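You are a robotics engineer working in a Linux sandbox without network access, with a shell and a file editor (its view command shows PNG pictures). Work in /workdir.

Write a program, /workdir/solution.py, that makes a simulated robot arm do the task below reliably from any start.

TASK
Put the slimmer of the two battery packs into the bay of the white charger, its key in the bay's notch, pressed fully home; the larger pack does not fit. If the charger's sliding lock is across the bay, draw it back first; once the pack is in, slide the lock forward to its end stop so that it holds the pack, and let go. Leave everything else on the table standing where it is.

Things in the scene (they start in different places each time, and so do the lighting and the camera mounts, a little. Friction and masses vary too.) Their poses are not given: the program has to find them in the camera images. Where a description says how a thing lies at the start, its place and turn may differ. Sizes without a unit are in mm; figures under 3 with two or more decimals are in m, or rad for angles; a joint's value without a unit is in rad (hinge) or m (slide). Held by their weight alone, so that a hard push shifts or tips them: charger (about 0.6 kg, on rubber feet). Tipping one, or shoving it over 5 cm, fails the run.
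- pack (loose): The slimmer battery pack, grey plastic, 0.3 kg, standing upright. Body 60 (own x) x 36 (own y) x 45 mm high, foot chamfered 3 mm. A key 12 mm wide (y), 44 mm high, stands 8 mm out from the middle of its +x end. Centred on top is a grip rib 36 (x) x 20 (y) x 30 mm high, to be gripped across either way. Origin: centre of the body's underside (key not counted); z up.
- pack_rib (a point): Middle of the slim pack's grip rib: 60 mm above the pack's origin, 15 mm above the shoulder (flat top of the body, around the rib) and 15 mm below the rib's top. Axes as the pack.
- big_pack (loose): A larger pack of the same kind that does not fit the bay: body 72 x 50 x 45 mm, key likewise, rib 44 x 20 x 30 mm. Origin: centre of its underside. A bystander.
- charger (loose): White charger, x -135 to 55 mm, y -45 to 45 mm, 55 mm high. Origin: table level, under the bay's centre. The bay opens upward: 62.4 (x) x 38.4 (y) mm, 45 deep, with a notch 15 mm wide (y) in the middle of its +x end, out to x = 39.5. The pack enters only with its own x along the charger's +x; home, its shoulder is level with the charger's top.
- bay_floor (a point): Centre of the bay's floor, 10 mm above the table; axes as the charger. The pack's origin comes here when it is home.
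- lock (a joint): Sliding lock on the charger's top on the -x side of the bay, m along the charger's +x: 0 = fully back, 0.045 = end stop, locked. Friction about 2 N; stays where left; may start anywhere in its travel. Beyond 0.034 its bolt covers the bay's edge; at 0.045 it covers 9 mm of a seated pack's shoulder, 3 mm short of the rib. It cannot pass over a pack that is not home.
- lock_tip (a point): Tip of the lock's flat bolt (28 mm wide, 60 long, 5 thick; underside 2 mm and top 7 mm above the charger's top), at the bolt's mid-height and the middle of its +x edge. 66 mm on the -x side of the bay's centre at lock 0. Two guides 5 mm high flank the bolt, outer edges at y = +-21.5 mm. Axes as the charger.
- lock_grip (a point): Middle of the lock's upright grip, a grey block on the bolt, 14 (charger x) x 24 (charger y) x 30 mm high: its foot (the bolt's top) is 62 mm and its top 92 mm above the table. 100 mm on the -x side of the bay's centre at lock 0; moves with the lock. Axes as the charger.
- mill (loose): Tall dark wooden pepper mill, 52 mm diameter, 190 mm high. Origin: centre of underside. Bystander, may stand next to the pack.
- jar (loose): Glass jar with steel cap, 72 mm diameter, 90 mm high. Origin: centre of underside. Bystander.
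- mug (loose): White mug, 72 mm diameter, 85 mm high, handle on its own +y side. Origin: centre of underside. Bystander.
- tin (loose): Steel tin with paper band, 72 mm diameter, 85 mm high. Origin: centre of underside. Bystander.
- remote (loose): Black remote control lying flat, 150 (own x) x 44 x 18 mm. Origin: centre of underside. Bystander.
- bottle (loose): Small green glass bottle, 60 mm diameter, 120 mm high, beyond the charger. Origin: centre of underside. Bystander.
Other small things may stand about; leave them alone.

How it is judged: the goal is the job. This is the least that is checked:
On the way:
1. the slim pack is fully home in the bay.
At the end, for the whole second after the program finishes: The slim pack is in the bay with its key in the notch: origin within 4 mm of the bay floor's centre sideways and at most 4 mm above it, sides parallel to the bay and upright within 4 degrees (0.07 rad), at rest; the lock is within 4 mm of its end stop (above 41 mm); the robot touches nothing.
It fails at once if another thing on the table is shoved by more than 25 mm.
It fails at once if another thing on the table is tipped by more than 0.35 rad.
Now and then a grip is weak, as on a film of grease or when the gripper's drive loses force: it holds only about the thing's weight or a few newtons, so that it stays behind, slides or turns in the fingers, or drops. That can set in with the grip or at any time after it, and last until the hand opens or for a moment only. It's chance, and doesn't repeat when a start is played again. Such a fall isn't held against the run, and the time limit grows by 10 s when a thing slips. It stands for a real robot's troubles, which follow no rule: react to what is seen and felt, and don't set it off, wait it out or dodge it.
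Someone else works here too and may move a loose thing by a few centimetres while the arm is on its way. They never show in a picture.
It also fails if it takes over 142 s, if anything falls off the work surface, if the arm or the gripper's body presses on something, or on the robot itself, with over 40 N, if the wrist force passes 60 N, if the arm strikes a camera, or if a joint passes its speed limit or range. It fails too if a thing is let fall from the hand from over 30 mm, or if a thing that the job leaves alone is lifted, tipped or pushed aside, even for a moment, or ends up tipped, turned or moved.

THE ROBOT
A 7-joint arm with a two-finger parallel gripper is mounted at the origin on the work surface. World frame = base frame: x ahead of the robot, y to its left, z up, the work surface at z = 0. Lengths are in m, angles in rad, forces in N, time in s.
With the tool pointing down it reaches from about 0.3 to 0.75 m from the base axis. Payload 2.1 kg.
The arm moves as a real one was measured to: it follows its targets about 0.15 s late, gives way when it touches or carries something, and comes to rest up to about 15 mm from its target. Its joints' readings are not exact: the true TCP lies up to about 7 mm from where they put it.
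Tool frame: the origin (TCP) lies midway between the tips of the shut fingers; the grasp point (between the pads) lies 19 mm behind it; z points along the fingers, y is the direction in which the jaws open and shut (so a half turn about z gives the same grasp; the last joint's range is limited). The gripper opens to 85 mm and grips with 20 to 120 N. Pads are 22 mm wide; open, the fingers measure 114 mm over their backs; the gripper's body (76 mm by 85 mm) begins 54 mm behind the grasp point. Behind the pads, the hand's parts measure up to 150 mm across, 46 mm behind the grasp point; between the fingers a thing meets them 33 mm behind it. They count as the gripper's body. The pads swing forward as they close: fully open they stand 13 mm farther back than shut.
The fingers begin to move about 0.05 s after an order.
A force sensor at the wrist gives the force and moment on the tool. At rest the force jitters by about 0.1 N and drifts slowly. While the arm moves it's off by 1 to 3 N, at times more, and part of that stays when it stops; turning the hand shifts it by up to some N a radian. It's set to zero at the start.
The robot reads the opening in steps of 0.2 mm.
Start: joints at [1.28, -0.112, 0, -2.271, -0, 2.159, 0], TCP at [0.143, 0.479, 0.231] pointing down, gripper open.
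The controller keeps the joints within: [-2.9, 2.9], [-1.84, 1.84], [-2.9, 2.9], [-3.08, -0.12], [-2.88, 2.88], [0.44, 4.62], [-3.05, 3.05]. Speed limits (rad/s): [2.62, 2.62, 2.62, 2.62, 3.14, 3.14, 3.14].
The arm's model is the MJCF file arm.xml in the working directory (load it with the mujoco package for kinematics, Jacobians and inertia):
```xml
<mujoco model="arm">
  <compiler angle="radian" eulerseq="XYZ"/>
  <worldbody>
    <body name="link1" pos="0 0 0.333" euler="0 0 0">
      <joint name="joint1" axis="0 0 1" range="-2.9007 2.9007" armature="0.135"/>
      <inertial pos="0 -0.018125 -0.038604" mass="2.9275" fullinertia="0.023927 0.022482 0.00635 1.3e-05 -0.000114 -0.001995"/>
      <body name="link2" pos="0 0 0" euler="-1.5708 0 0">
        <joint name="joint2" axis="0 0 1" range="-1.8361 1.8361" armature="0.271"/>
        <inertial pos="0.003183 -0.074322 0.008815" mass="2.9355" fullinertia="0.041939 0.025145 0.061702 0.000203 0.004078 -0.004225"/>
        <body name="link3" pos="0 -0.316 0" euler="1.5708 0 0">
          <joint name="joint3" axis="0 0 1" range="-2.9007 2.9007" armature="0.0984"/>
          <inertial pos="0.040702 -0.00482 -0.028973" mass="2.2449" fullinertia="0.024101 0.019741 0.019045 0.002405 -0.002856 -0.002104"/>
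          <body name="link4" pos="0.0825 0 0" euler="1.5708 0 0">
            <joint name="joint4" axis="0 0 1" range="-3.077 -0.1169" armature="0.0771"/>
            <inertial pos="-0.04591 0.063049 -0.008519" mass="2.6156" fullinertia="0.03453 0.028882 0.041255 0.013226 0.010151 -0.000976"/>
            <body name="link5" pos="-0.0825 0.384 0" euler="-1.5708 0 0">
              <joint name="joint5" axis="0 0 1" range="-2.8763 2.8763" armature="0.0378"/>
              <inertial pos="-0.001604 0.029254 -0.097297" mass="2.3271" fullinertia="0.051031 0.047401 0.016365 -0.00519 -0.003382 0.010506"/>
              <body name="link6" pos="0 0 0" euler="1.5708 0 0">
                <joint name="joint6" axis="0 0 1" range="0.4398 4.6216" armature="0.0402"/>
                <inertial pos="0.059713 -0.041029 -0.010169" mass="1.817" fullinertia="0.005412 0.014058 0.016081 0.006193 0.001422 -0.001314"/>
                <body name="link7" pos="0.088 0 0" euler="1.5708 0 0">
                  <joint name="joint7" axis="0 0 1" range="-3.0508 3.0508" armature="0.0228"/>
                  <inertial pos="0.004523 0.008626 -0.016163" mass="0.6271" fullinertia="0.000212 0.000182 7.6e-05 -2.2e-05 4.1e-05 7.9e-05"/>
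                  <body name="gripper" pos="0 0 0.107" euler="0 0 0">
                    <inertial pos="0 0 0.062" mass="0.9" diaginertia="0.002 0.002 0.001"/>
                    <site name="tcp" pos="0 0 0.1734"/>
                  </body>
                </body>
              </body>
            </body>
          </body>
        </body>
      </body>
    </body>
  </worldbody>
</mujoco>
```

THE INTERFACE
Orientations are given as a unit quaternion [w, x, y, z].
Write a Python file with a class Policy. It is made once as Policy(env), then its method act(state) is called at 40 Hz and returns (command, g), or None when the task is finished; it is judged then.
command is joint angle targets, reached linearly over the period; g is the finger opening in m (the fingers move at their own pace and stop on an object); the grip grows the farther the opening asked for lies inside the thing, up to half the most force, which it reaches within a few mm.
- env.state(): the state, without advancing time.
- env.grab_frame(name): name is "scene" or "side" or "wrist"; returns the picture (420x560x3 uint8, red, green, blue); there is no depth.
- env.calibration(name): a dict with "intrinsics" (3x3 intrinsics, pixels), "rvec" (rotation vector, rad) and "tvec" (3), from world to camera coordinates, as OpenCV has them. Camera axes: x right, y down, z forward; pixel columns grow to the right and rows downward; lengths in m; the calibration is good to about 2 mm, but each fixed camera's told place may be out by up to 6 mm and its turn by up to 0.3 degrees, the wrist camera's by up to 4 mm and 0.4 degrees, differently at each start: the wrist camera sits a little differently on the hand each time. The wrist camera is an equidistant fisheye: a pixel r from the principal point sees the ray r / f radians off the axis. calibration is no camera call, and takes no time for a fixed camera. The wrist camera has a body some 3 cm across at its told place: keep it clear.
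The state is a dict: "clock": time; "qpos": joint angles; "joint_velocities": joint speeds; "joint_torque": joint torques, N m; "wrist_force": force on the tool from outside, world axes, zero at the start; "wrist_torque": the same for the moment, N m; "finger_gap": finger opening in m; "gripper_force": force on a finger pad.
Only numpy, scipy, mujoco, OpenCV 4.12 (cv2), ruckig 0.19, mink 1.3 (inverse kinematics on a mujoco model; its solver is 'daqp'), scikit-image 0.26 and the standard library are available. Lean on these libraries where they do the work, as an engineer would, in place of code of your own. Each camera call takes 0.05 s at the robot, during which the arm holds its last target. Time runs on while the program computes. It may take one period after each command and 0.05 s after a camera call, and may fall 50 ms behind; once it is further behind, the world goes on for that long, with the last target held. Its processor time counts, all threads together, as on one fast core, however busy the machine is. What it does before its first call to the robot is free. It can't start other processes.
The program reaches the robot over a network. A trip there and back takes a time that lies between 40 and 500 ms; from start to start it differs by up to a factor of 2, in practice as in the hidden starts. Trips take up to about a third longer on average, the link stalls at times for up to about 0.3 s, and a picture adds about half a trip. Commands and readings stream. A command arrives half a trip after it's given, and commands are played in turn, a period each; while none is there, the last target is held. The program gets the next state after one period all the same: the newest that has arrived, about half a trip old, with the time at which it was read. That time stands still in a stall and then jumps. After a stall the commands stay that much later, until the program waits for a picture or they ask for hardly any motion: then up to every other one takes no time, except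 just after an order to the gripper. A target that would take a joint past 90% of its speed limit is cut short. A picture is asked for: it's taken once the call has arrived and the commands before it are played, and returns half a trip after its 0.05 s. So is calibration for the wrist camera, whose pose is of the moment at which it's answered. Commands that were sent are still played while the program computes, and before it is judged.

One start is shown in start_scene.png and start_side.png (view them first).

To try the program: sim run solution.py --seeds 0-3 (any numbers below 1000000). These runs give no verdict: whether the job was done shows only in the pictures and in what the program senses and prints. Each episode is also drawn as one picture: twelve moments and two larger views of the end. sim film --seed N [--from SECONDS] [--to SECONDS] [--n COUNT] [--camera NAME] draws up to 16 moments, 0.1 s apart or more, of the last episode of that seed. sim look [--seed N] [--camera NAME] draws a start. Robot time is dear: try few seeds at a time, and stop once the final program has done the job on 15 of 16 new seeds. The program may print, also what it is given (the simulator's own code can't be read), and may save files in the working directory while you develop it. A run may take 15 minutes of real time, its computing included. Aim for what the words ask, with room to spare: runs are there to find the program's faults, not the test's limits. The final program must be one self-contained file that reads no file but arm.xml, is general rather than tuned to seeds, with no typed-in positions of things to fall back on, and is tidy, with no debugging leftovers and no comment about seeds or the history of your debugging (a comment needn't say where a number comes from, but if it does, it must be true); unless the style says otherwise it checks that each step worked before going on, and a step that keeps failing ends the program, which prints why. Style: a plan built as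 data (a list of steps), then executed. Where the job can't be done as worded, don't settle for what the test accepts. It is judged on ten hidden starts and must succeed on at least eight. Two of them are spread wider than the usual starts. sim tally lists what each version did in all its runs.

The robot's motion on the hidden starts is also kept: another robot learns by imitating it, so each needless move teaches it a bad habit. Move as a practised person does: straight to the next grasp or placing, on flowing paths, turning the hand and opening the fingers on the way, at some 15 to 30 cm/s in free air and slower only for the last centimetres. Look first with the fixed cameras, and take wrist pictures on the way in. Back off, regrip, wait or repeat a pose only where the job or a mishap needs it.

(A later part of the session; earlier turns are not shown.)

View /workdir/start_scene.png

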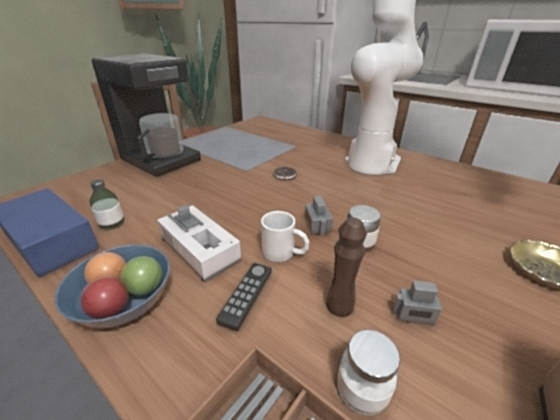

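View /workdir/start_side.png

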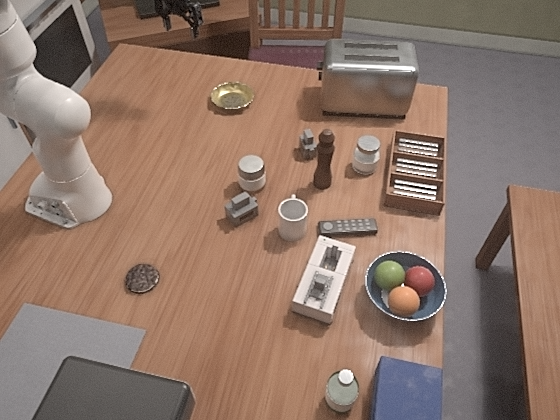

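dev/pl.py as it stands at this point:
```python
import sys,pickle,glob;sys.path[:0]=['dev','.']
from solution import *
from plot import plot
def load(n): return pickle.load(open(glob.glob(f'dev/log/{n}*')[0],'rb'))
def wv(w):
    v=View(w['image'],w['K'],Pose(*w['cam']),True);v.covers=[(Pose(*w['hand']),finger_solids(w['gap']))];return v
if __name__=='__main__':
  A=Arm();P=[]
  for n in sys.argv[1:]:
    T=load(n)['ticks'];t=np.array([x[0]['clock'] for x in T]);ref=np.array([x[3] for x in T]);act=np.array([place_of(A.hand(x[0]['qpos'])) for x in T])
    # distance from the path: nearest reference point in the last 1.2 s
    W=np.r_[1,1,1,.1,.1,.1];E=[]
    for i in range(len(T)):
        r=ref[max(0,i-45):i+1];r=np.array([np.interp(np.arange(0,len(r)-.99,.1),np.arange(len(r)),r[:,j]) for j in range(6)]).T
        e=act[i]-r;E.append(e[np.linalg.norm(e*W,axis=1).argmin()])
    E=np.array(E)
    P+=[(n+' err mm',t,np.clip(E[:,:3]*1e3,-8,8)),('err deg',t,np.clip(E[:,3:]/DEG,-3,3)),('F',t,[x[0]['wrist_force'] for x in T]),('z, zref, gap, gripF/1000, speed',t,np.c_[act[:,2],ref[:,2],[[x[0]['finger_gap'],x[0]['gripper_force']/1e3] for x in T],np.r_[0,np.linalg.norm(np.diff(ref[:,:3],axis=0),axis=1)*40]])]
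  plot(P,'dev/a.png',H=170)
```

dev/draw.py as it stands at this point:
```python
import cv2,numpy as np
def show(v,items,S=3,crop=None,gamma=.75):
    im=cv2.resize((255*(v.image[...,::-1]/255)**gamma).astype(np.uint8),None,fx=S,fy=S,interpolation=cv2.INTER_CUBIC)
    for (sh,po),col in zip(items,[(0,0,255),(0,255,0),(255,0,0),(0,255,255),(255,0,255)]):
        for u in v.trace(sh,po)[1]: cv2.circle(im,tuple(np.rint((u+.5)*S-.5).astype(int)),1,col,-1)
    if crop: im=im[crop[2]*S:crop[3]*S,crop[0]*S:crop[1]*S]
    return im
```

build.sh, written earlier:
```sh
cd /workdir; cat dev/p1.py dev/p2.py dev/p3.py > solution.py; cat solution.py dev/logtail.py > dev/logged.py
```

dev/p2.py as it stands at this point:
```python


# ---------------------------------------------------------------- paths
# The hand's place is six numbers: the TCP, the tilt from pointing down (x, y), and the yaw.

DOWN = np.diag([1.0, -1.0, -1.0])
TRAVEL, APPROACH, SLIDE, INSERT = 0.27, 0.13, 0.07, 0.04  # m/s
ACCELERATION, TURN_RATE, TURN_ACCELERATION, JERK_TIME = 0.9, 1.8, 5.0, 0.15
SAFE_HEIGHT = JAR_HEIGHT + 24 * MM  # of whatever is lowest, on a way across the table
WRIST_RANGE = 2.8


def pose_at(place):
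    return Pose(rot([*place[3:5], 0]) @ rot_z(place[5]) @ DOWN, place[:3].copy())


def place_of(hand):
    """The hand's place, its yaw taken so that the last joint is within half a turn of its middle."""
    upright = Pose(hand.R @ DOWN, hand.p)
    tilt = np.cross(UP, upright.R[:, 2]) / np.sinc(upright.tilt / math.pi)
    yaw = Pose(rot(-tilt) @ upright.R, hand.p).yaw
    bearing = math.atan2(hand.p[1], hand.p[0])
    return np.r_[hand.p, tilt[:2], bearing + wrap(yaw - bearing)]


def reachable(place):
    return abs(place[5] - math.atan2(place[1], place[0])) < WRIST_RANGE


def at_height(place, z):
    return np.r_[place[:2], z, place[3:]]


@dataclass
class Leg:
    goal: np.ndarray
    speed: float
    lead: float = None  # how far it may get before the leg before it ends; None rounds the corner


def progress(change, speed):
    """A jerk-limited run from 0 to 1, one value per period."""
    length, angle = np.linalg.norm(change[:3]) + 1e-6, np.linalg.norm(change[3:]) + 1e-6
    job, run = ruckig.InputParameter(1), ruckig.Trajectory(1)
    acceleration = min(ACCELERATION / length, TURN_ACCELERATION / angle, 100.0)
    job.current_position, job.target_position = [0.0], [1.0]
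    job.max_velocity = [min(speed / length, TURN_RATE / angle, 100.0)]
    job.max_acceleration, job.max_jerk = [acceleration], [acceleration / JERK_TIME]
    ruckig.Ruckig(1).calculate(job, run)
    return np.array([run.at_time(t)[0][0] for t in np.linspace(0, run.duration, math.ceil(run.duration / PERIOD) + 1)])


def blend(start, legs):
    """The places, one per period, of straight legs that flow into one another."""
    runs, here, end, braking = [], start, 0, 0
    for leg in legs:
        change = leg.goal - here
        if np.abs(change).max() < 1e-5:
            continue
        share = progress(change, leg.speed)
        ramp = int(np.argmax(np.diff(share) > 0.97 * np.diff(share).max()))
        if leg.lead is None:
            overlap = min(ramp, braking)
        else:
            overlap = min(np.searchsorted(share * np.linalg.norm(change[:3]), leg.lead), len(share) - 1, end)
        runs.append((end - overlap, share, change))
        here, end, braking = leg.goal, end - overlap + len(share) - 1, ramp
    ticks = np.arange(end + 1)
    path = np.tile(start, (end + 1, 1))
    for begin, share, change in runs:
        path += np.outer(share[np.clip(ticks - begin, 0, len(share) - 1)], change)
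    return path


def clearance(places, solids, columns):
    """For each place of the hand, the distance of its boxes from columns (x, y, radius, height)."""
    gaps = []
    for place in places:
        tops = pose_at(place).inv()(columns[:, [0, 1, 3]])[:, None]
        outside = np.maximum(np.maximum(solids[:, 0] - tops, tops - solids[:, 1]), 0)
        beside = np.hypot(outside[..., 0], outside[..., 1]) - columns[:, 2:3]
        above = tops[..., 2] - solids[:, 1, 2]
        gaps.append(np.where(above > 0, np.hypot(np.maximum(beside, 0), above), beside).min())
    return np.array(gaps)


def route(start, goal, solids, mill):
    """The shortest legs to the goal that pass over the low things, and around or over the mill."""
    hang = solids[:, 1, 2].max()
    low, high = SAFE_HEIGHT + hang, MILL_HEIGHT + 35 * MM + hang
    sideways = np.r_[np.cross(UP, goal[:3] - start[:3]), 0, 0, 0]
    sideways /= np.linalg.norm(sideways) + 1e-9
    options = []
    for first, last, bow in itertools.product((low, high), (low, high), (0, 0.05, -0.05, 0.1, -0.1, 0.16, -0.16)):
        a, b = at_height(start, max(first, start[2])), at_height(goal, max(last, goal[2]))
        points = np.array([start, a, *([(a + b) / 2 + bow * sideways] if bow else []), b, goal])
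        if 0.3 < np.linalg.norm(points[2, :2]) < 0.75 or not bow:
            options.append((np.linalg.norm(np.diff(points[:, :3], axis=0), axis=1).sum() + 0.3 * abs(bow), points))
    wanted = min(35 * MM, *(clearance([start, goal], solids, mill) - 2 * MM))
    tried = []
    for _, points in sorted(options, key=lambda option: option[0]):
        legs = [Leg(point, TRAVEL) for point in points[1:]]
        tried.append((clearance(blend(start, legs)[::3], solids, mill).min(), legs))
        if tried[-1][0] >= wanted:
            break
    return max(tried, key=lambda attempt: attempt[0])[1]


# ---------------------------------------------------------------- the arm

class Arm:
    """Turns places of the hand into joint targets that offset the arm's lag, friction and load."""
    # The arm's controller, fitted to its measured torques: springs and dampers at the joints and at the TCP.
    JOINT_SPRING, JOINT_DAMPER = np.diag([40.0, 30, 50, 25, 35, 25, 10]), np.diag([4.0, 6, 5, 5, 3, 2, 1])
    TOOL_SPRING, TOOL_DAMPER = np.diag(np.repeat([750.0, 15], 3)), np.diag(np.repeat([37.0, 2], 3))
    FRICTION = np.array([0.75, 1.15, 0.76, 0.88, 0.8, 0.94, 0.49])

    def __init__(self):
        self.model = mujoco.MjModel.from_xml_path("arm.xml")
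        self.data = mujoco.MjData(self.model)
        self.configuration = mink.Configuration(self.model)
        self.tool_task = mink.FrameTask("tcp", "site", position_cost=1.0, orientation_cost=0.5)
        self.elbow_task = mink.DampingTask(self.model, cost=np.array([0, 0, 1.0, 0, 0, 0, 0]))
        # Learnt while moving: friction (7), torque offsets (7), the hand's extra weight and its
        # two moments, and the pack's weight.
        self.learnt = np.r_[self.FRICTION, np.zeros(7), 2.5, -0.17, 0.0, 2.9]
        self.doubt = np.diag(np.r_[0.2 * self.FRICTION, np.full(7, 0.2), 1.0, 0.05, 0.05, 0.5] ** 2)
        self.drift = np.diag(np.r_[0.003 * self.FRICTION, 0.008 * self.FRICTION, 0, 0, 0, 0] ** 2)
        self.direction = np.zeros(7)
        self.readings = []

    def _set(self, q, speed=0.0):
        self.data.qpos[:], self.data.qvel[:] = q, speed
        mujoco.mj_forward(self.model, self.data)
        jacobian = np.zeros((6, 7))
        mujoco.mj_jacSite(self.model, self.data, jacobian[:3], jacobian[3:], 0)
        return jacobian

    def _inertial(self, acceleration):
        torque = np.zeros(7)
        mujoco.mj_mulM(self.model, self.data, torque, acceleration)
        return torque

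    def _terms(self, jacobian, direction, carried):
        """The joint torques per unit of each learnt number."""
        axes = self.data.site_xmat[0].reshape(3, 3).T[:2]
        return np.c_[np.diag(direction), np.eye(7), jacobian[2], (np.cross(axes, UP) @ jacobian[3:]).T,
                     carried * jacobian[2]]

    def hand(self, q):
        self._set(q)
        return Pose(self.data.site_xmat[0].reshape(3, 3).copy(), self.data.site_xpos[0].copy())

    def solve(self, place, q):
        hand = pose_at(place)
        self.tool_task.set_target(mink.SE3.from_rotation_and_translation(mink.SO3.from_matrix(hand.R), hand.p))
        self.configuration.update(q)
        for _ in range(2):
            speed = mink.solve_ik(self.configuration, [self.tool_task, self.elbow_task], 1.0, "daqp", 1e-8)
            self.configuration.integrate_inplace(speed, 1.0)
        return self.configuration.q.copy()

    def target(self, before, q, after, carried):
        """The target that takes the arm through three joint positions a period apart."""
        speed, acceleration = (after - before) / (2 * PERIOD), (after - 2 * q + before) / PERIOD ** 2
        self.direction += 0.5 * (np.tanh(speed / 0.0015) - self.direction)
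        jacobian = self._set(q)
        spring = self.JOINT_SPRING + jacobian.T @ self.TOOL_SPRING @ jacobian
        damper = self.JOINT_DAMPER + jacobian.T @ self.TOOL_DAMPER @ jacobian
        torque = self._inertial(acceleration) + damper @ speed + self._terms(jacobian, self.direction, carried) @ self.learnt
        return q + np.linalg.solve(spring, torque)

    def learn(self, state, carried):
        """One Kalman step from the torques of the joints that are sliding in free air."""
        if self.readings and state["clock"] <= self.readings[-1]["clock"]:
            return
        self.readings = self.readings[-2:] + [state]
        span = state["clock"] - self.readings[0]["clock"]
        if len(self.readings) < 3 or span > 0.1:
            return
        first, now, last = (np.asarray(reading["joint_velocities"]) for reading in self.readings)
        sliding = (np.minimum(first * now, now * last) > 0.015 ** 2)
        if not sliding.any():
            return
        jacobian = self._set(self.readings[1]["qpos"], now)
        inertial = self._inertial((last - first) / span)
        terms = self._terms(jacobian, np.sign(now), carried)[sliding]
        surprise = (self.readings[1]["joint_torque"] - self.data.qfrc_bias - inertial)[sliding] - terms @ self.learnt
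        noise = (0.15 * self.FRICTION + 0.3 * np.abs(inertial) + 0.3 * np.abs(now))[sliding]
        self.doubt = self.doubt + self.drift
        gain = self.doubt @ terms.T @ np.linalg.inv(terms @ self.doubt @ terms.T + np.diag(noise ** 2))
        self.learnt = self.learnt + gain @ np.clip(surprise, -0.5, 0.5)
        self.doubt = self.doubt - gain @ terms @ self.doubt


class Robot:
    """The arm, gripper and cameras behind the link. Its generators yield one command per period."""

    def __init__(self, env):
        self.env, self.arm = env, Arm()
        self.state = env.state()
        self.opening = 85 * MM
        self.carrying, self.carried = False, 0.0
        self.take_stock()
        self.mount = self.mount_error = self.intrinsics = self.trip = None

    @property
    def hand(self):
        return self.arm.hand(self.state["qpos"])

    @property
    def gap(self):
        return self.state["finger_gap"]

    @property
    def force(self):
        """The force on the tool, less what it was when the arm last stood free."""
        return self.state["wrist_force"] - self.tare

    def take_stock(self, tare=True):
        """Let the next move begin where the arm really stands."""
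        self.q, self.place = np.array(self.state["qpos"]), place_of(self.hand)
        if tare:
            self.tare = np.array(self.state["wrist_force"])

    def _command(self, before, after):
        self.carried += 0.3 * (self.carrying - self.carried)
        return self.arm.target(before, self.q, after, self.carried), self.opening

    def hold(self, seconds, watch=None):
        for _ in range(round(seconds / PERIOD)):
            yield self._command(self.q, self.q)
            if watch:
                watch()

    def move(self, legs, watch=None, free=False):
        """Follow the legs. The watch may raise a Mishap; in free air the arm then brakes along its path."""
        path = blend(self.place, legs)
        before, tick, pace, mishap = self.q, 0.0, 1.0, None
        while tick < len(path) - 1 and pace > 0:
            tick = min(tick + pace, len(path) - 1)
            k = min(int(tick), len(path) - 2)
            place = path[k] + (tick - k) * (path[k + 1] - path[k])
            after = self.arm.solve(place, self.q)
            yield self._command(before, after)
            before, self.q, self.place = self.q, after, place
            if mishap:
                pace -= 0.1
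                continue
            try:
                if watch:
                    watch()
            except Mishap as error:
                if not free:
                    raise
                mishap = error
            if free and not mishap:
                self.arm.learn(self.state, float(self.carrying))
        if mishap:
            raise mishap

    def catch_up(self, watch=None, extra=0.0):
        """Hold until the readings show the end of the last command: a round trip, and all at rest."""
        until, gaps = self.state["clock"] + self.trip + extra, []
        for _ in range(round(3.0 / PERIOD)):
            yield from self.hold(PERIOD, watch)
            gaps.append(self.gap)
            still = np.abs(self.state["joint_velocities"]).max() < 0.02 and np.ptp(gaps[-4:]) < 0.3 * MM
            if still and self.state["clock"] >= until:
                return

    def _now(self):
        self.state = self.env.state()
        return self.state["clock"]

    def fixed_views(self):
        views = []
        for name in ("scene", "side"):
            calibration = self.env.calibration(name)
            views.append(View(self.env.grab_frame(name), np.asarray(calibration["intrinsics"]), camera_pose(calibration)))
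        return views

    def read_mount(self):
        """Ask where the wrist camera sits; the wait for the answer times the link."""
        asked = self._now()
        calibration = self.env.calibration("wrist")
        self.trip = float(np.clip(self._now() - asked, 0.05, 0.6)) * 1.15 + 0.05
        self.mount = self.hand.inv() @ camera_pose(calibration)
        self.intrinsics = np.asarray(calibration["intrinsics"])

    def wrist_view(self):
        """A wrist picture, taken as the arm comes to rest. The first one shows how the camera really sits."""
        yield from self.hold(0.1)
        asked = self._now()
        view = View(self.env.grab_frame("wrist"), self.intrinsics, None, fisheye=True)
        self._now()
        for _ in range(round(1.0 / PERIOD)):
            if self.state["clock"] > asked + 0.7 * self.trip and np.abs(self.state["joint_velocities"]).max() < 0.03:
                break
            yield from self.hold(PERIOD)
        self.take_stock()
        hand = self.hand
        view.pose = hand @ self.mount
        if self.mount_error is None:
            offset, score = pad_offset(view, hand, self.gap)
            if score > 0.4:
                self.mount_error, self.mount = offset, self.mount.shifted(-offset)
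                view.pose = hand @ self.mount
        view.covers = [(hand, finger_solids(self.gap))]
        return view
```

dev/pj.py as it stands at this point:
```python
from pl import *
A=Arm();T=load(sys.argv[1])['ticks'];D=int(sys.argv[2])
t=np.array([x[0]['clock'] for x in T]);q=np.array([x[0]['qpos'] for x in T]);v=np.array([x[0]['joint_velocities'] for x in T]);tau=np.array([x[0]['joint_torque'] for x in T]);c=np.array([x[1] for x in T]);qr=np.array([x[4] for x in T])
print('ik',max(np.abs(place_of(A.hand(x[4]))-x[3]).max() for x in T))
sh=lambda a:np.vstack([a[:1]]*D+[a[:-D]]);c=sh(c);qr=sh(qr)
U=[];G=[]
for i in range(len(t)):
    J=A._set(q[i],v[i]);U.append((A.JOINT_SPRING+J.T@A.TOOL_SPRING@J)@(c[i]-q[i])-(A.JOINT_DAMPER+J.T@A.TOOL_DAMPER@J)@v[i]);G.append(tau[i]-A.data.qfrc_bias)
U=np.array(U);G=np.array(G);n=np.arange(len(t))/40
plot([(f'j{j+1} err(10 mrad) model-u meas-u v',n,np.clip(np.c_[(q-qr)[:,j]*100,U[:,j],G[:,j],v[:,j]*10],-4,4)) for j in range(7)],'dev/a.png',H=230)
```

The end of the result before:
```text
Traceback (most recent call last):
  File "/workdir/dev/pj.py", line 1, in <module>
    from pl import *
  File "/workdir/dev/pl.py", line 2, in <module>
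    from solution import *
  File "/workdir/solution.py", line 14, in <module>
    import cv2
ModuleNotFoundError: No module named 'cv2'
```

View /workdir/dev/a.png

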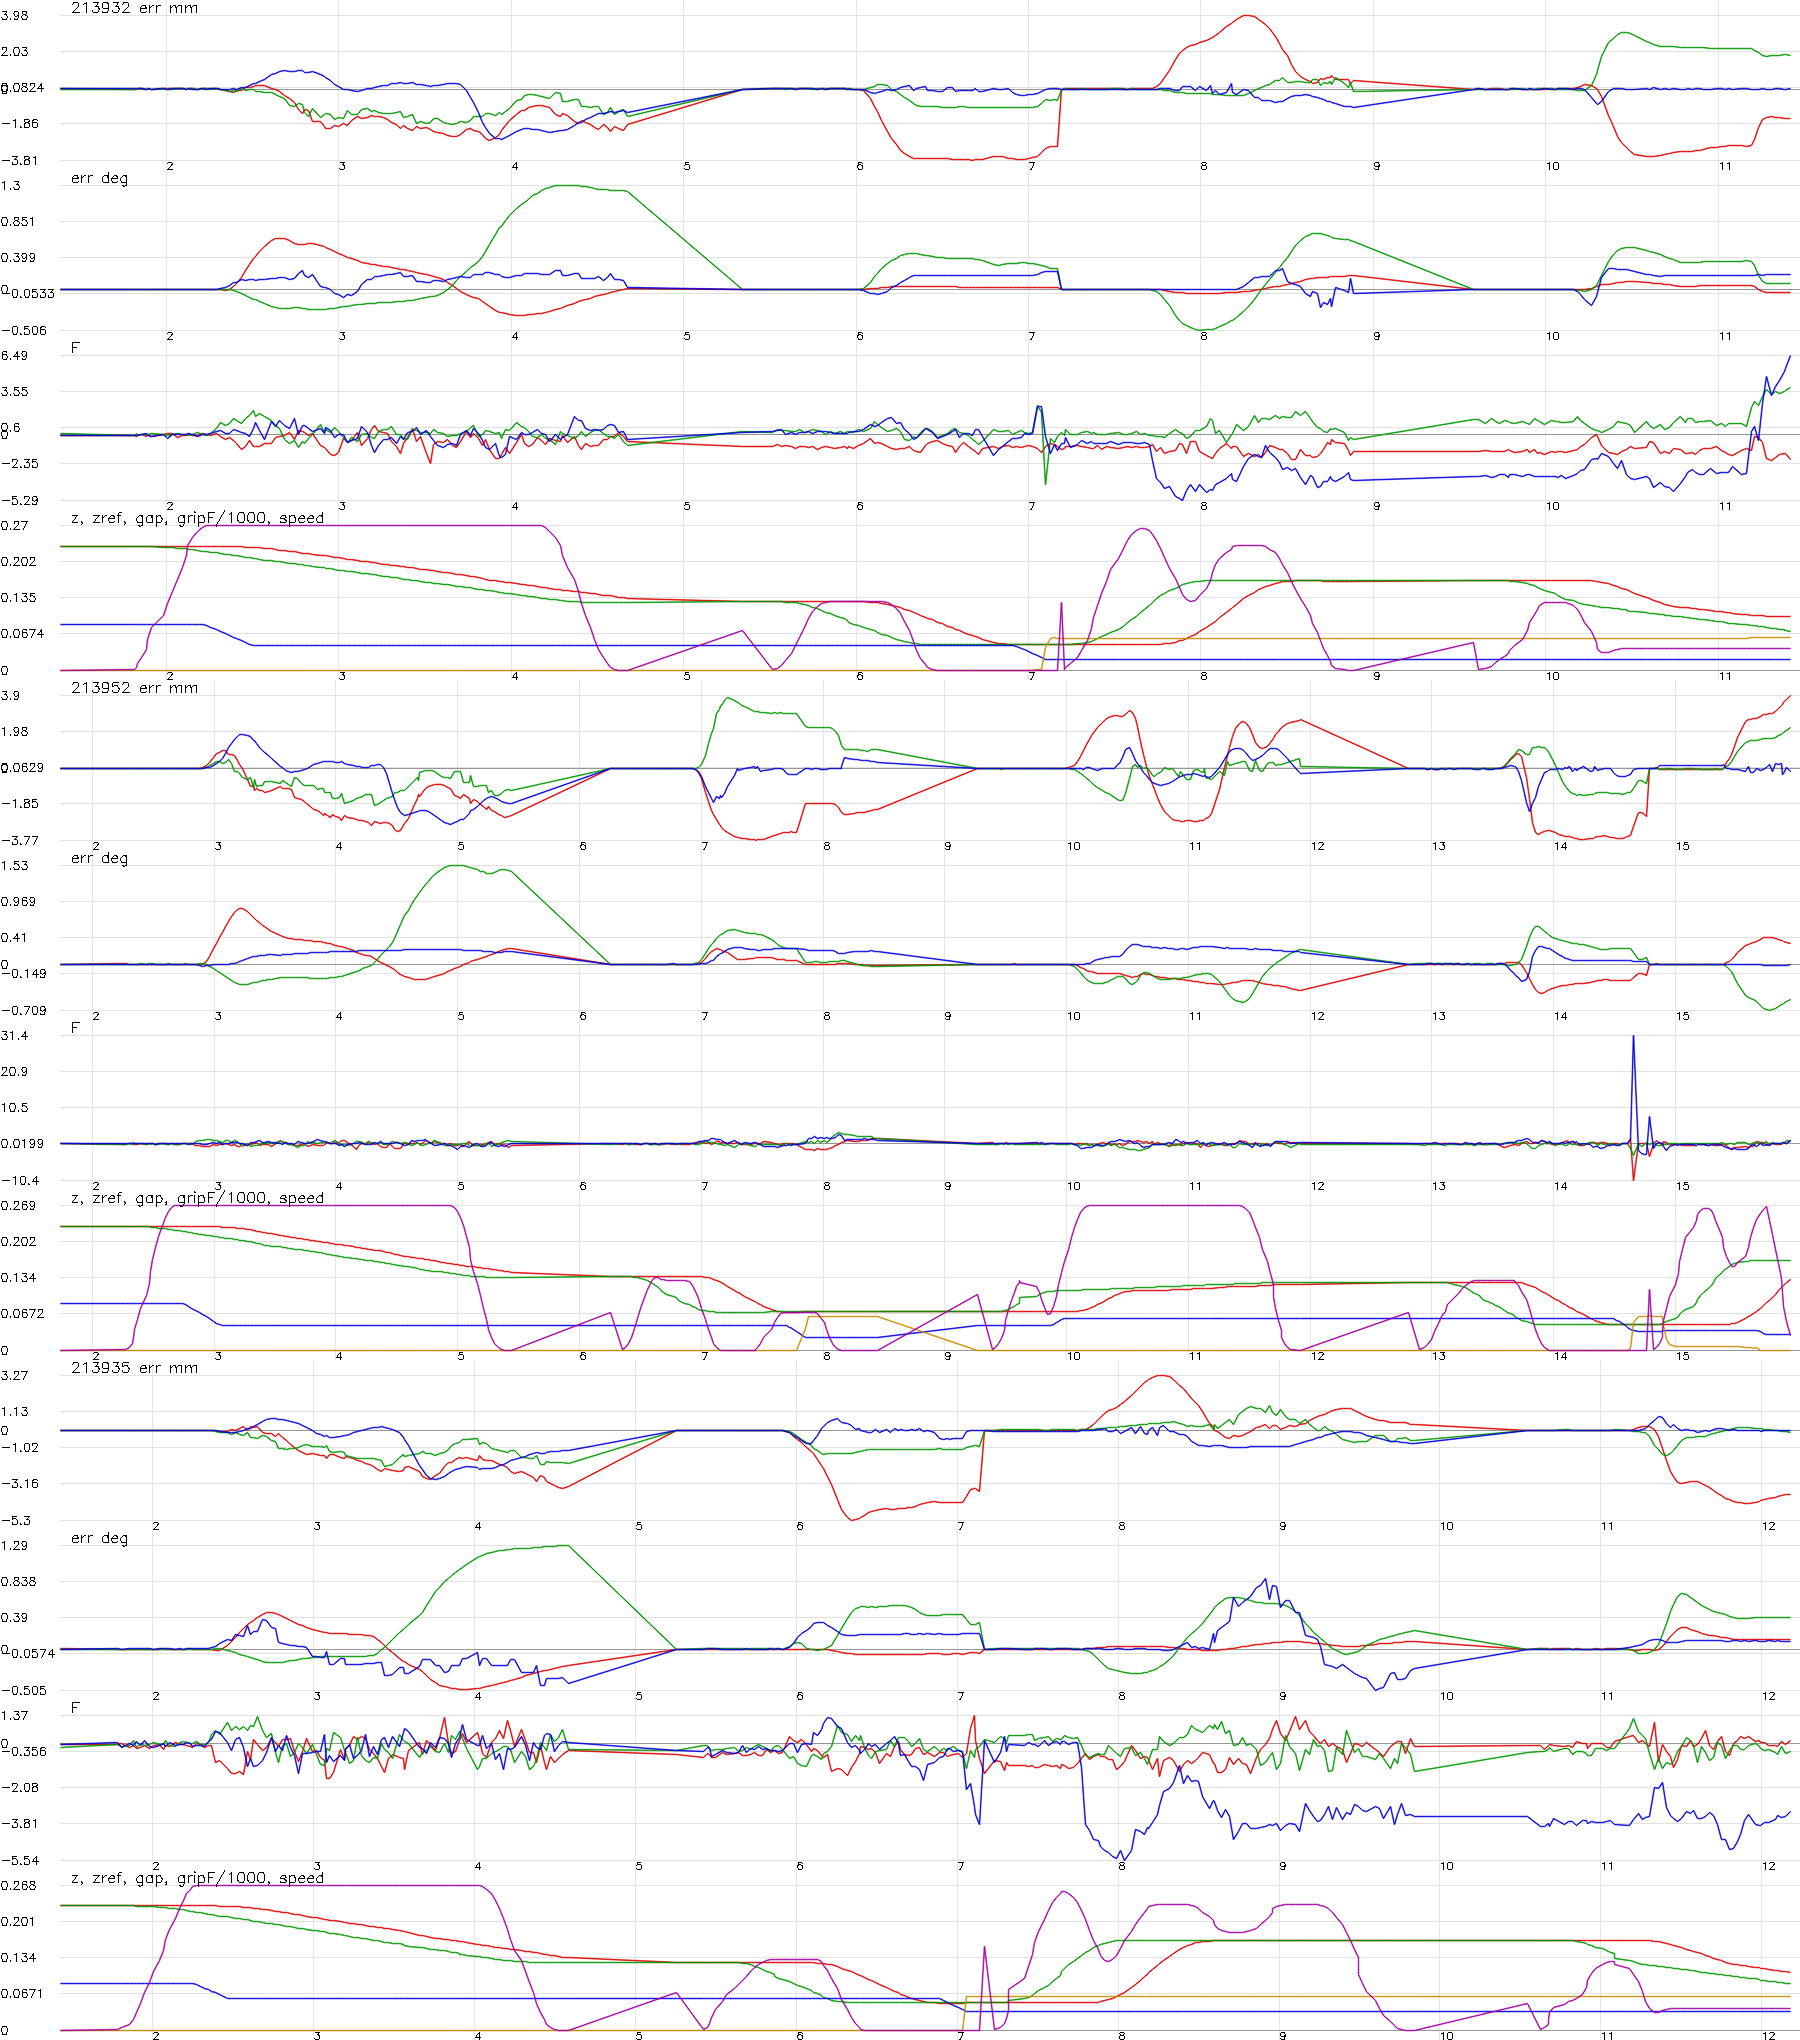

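```bash
cd /workdir; python dev/pj.py 213932 19
```

View /workdir/dev/a.png

```text
ik 7.946900471011986e-09
```

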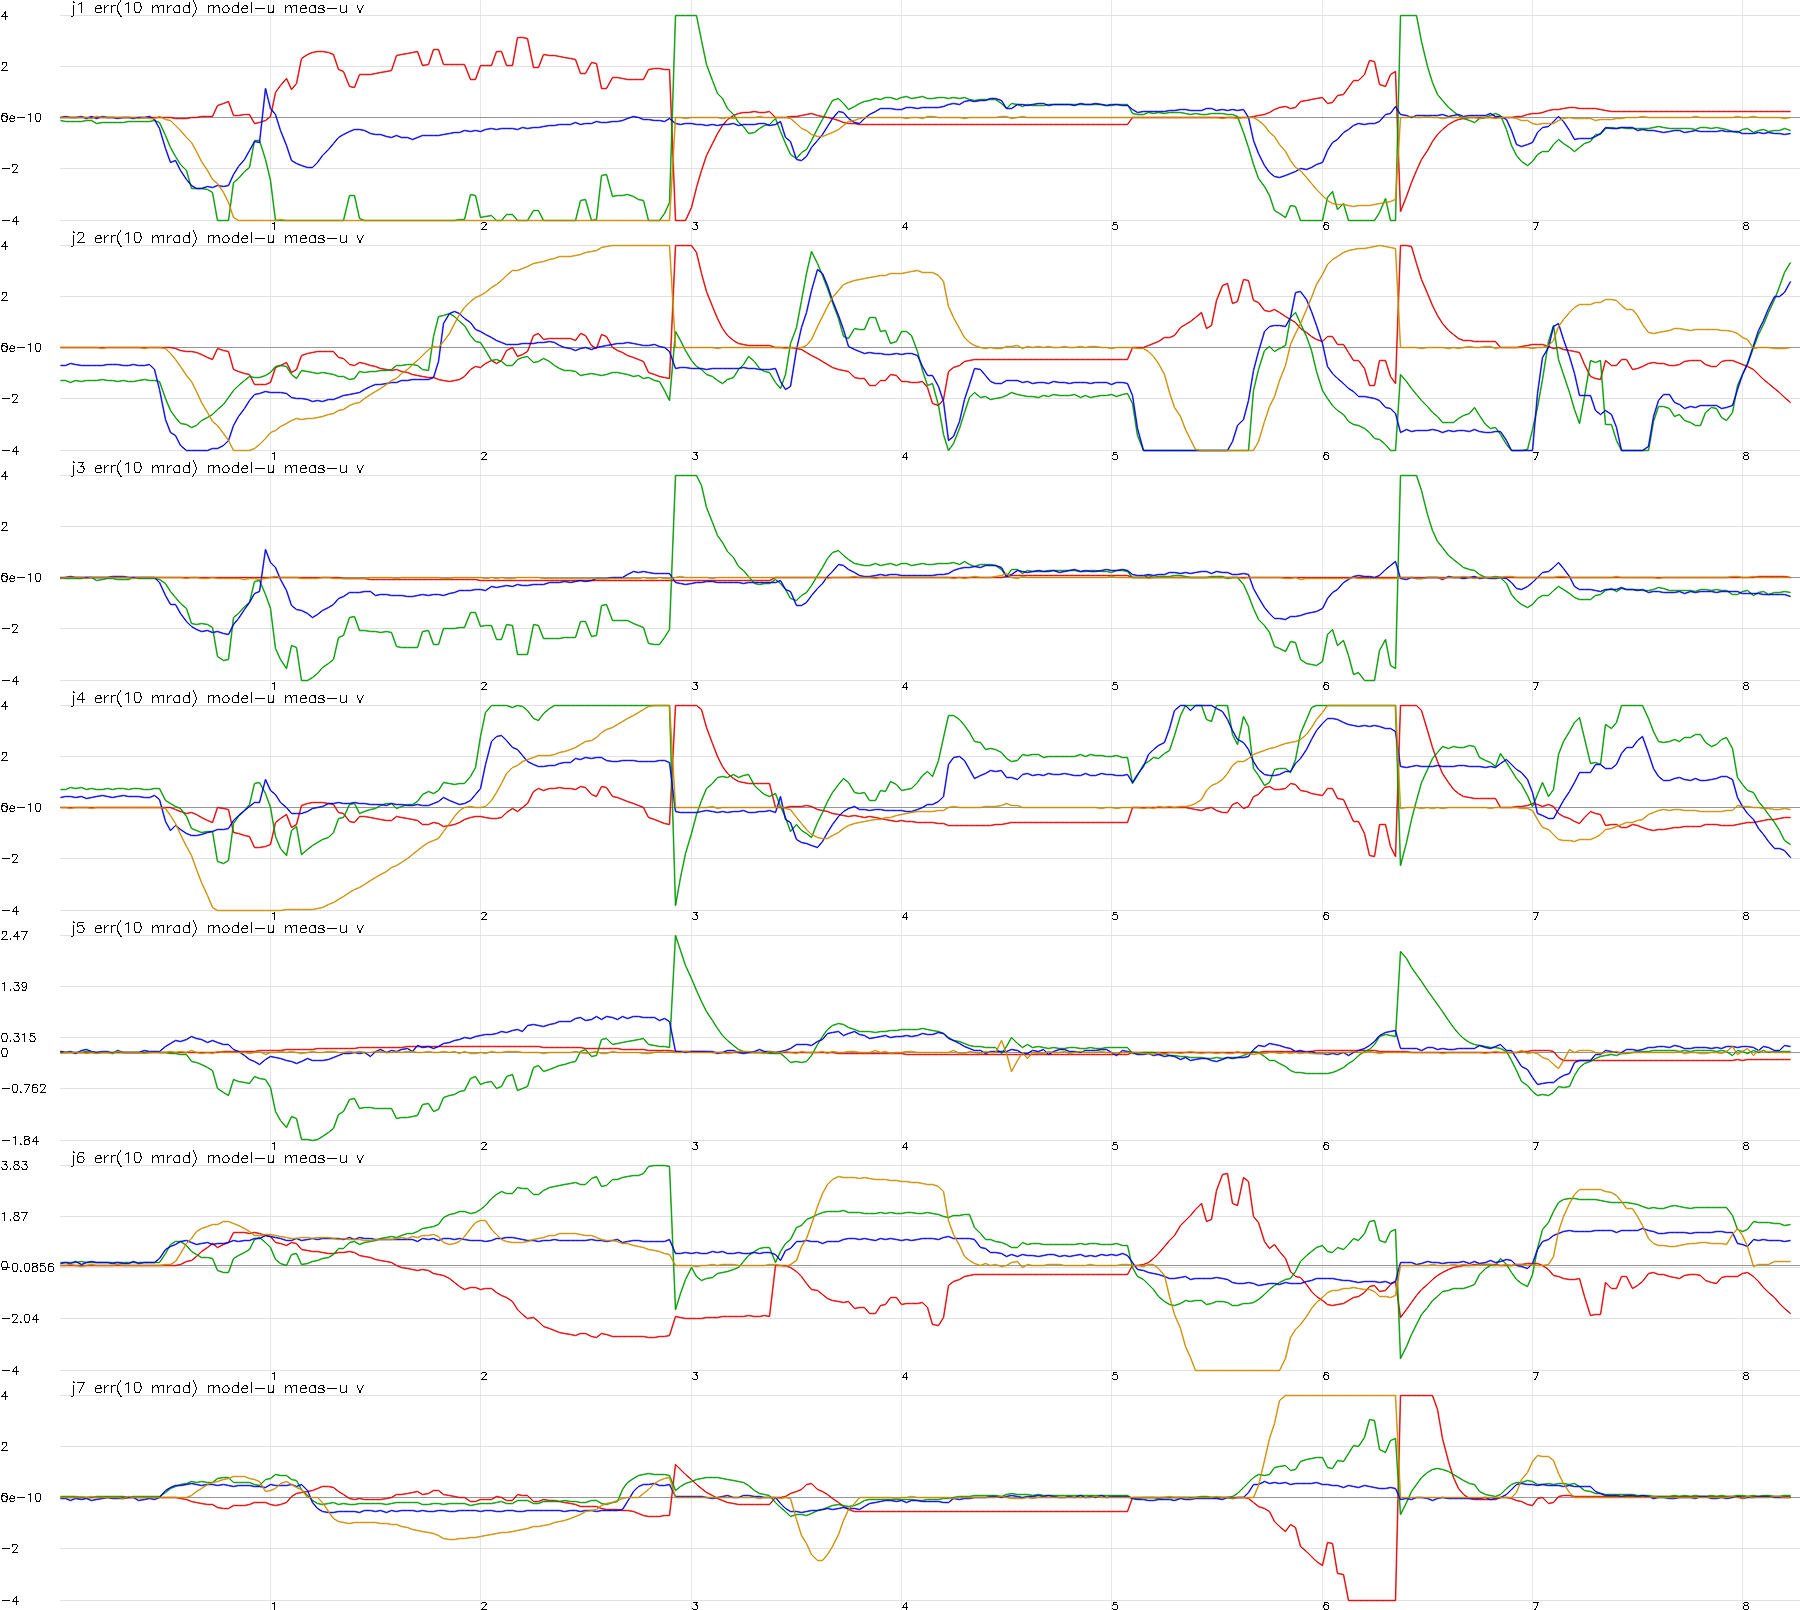

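```bash
cd /workdir; python - <<'E'
s=open('dev/p2.py').read()
s=s.replace("mujoco.mj_jacSite(self.model, self.data, jacobian[:3], jacobian[3:], 0)",'mujoco.mj_jacBody(self.model, self.data, jacobian[:3], jacobian[3:], self.model.body("gripper").id)')
s=s.replace("at the joints and at the TCP","at the joints and at the flange").replace("TOOL_SPRING","FLANGE_SPRING").replace("TOOL_DAMPER","FLANGE_DAMPER")
s=s.replace('''    def _set(self, q, speed=0.0):
''','''    def _set(self, q, speed=0.0):
        """Pose the model; returns the flange's Jacobian."""
''')
open('dev/p2.py','w').write(s)
E
sh dev/build.sh; sed -i 's/TOOL_/FLANGE_/g' dev/pj.py; cat > dev/t4.py <<'E'
from pl import *
from draw import show
np.set_printoptions(precision=2,suppress=True)
T=[]
for n in ('213932','213952','213935'):
  for w in load(n)['wrist']:
    v=wv(w);h=Pose(*w['hand'])
    if w['carrying']:
        e=h@Pose(*w['held']);sh=np.mgrid[-15:16,0:1,-3:4].reshape(3,-1).T*[.5e-3,0,1e-3]
        s=v.match(PACK,e,sh@h.R.T);g=e.shifted(h.R@sh[s.argmax()])
        p=v.refine(PACK,g,g,spread(5,1.5));d=e.inv()@p;print('held',d.p*1e3,Rotation.from_matrix(d.R).as_rotvec(degrees=True),v.match(PACK,p))
        T.append(show(v,[(PACK,p),(pads_shape(w['gap']),h)],5,(180,360,170,360)))
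    elif np.linalg.norm(h.p[:2]-w['pack'][1][:2])<.02:
        f=locate(v,PACK,Pose(*w['pack']),fan(10,10),.05);print('pack',f.pose.p*1e3,h.p*1e3)
        c=np.int32(v.project(f.pose([0,0,.04])));T.append(show(v,[(PACK,f.pose)],8,(c[0]-57,c[0]+56,c[1]-60,c[1]+59))[:950,:900])
cv2.imwrite('dev/a.png',np.vstack([np.hstack(T[:2]),np.hstack(T[3:5])]))
E
python dev/t4.py
```

View /workdir/dev/a.png

```text
pack [496.21 -49.37  -4.51] [496.5  -43.4  126.59]
held [-4.1  -0.39  1.47] [-0.27  0.23  1.04] [0.5]
pack [441.07 262.54  -4.81] [426.73 277.34 125.29]
pack [529.52  60.26  -1.8 ] [540.71  44.1  125.68]
held [ 0.74  5.07 -0.97] [ 1.35 -0.41  0.11] [0.53]
```

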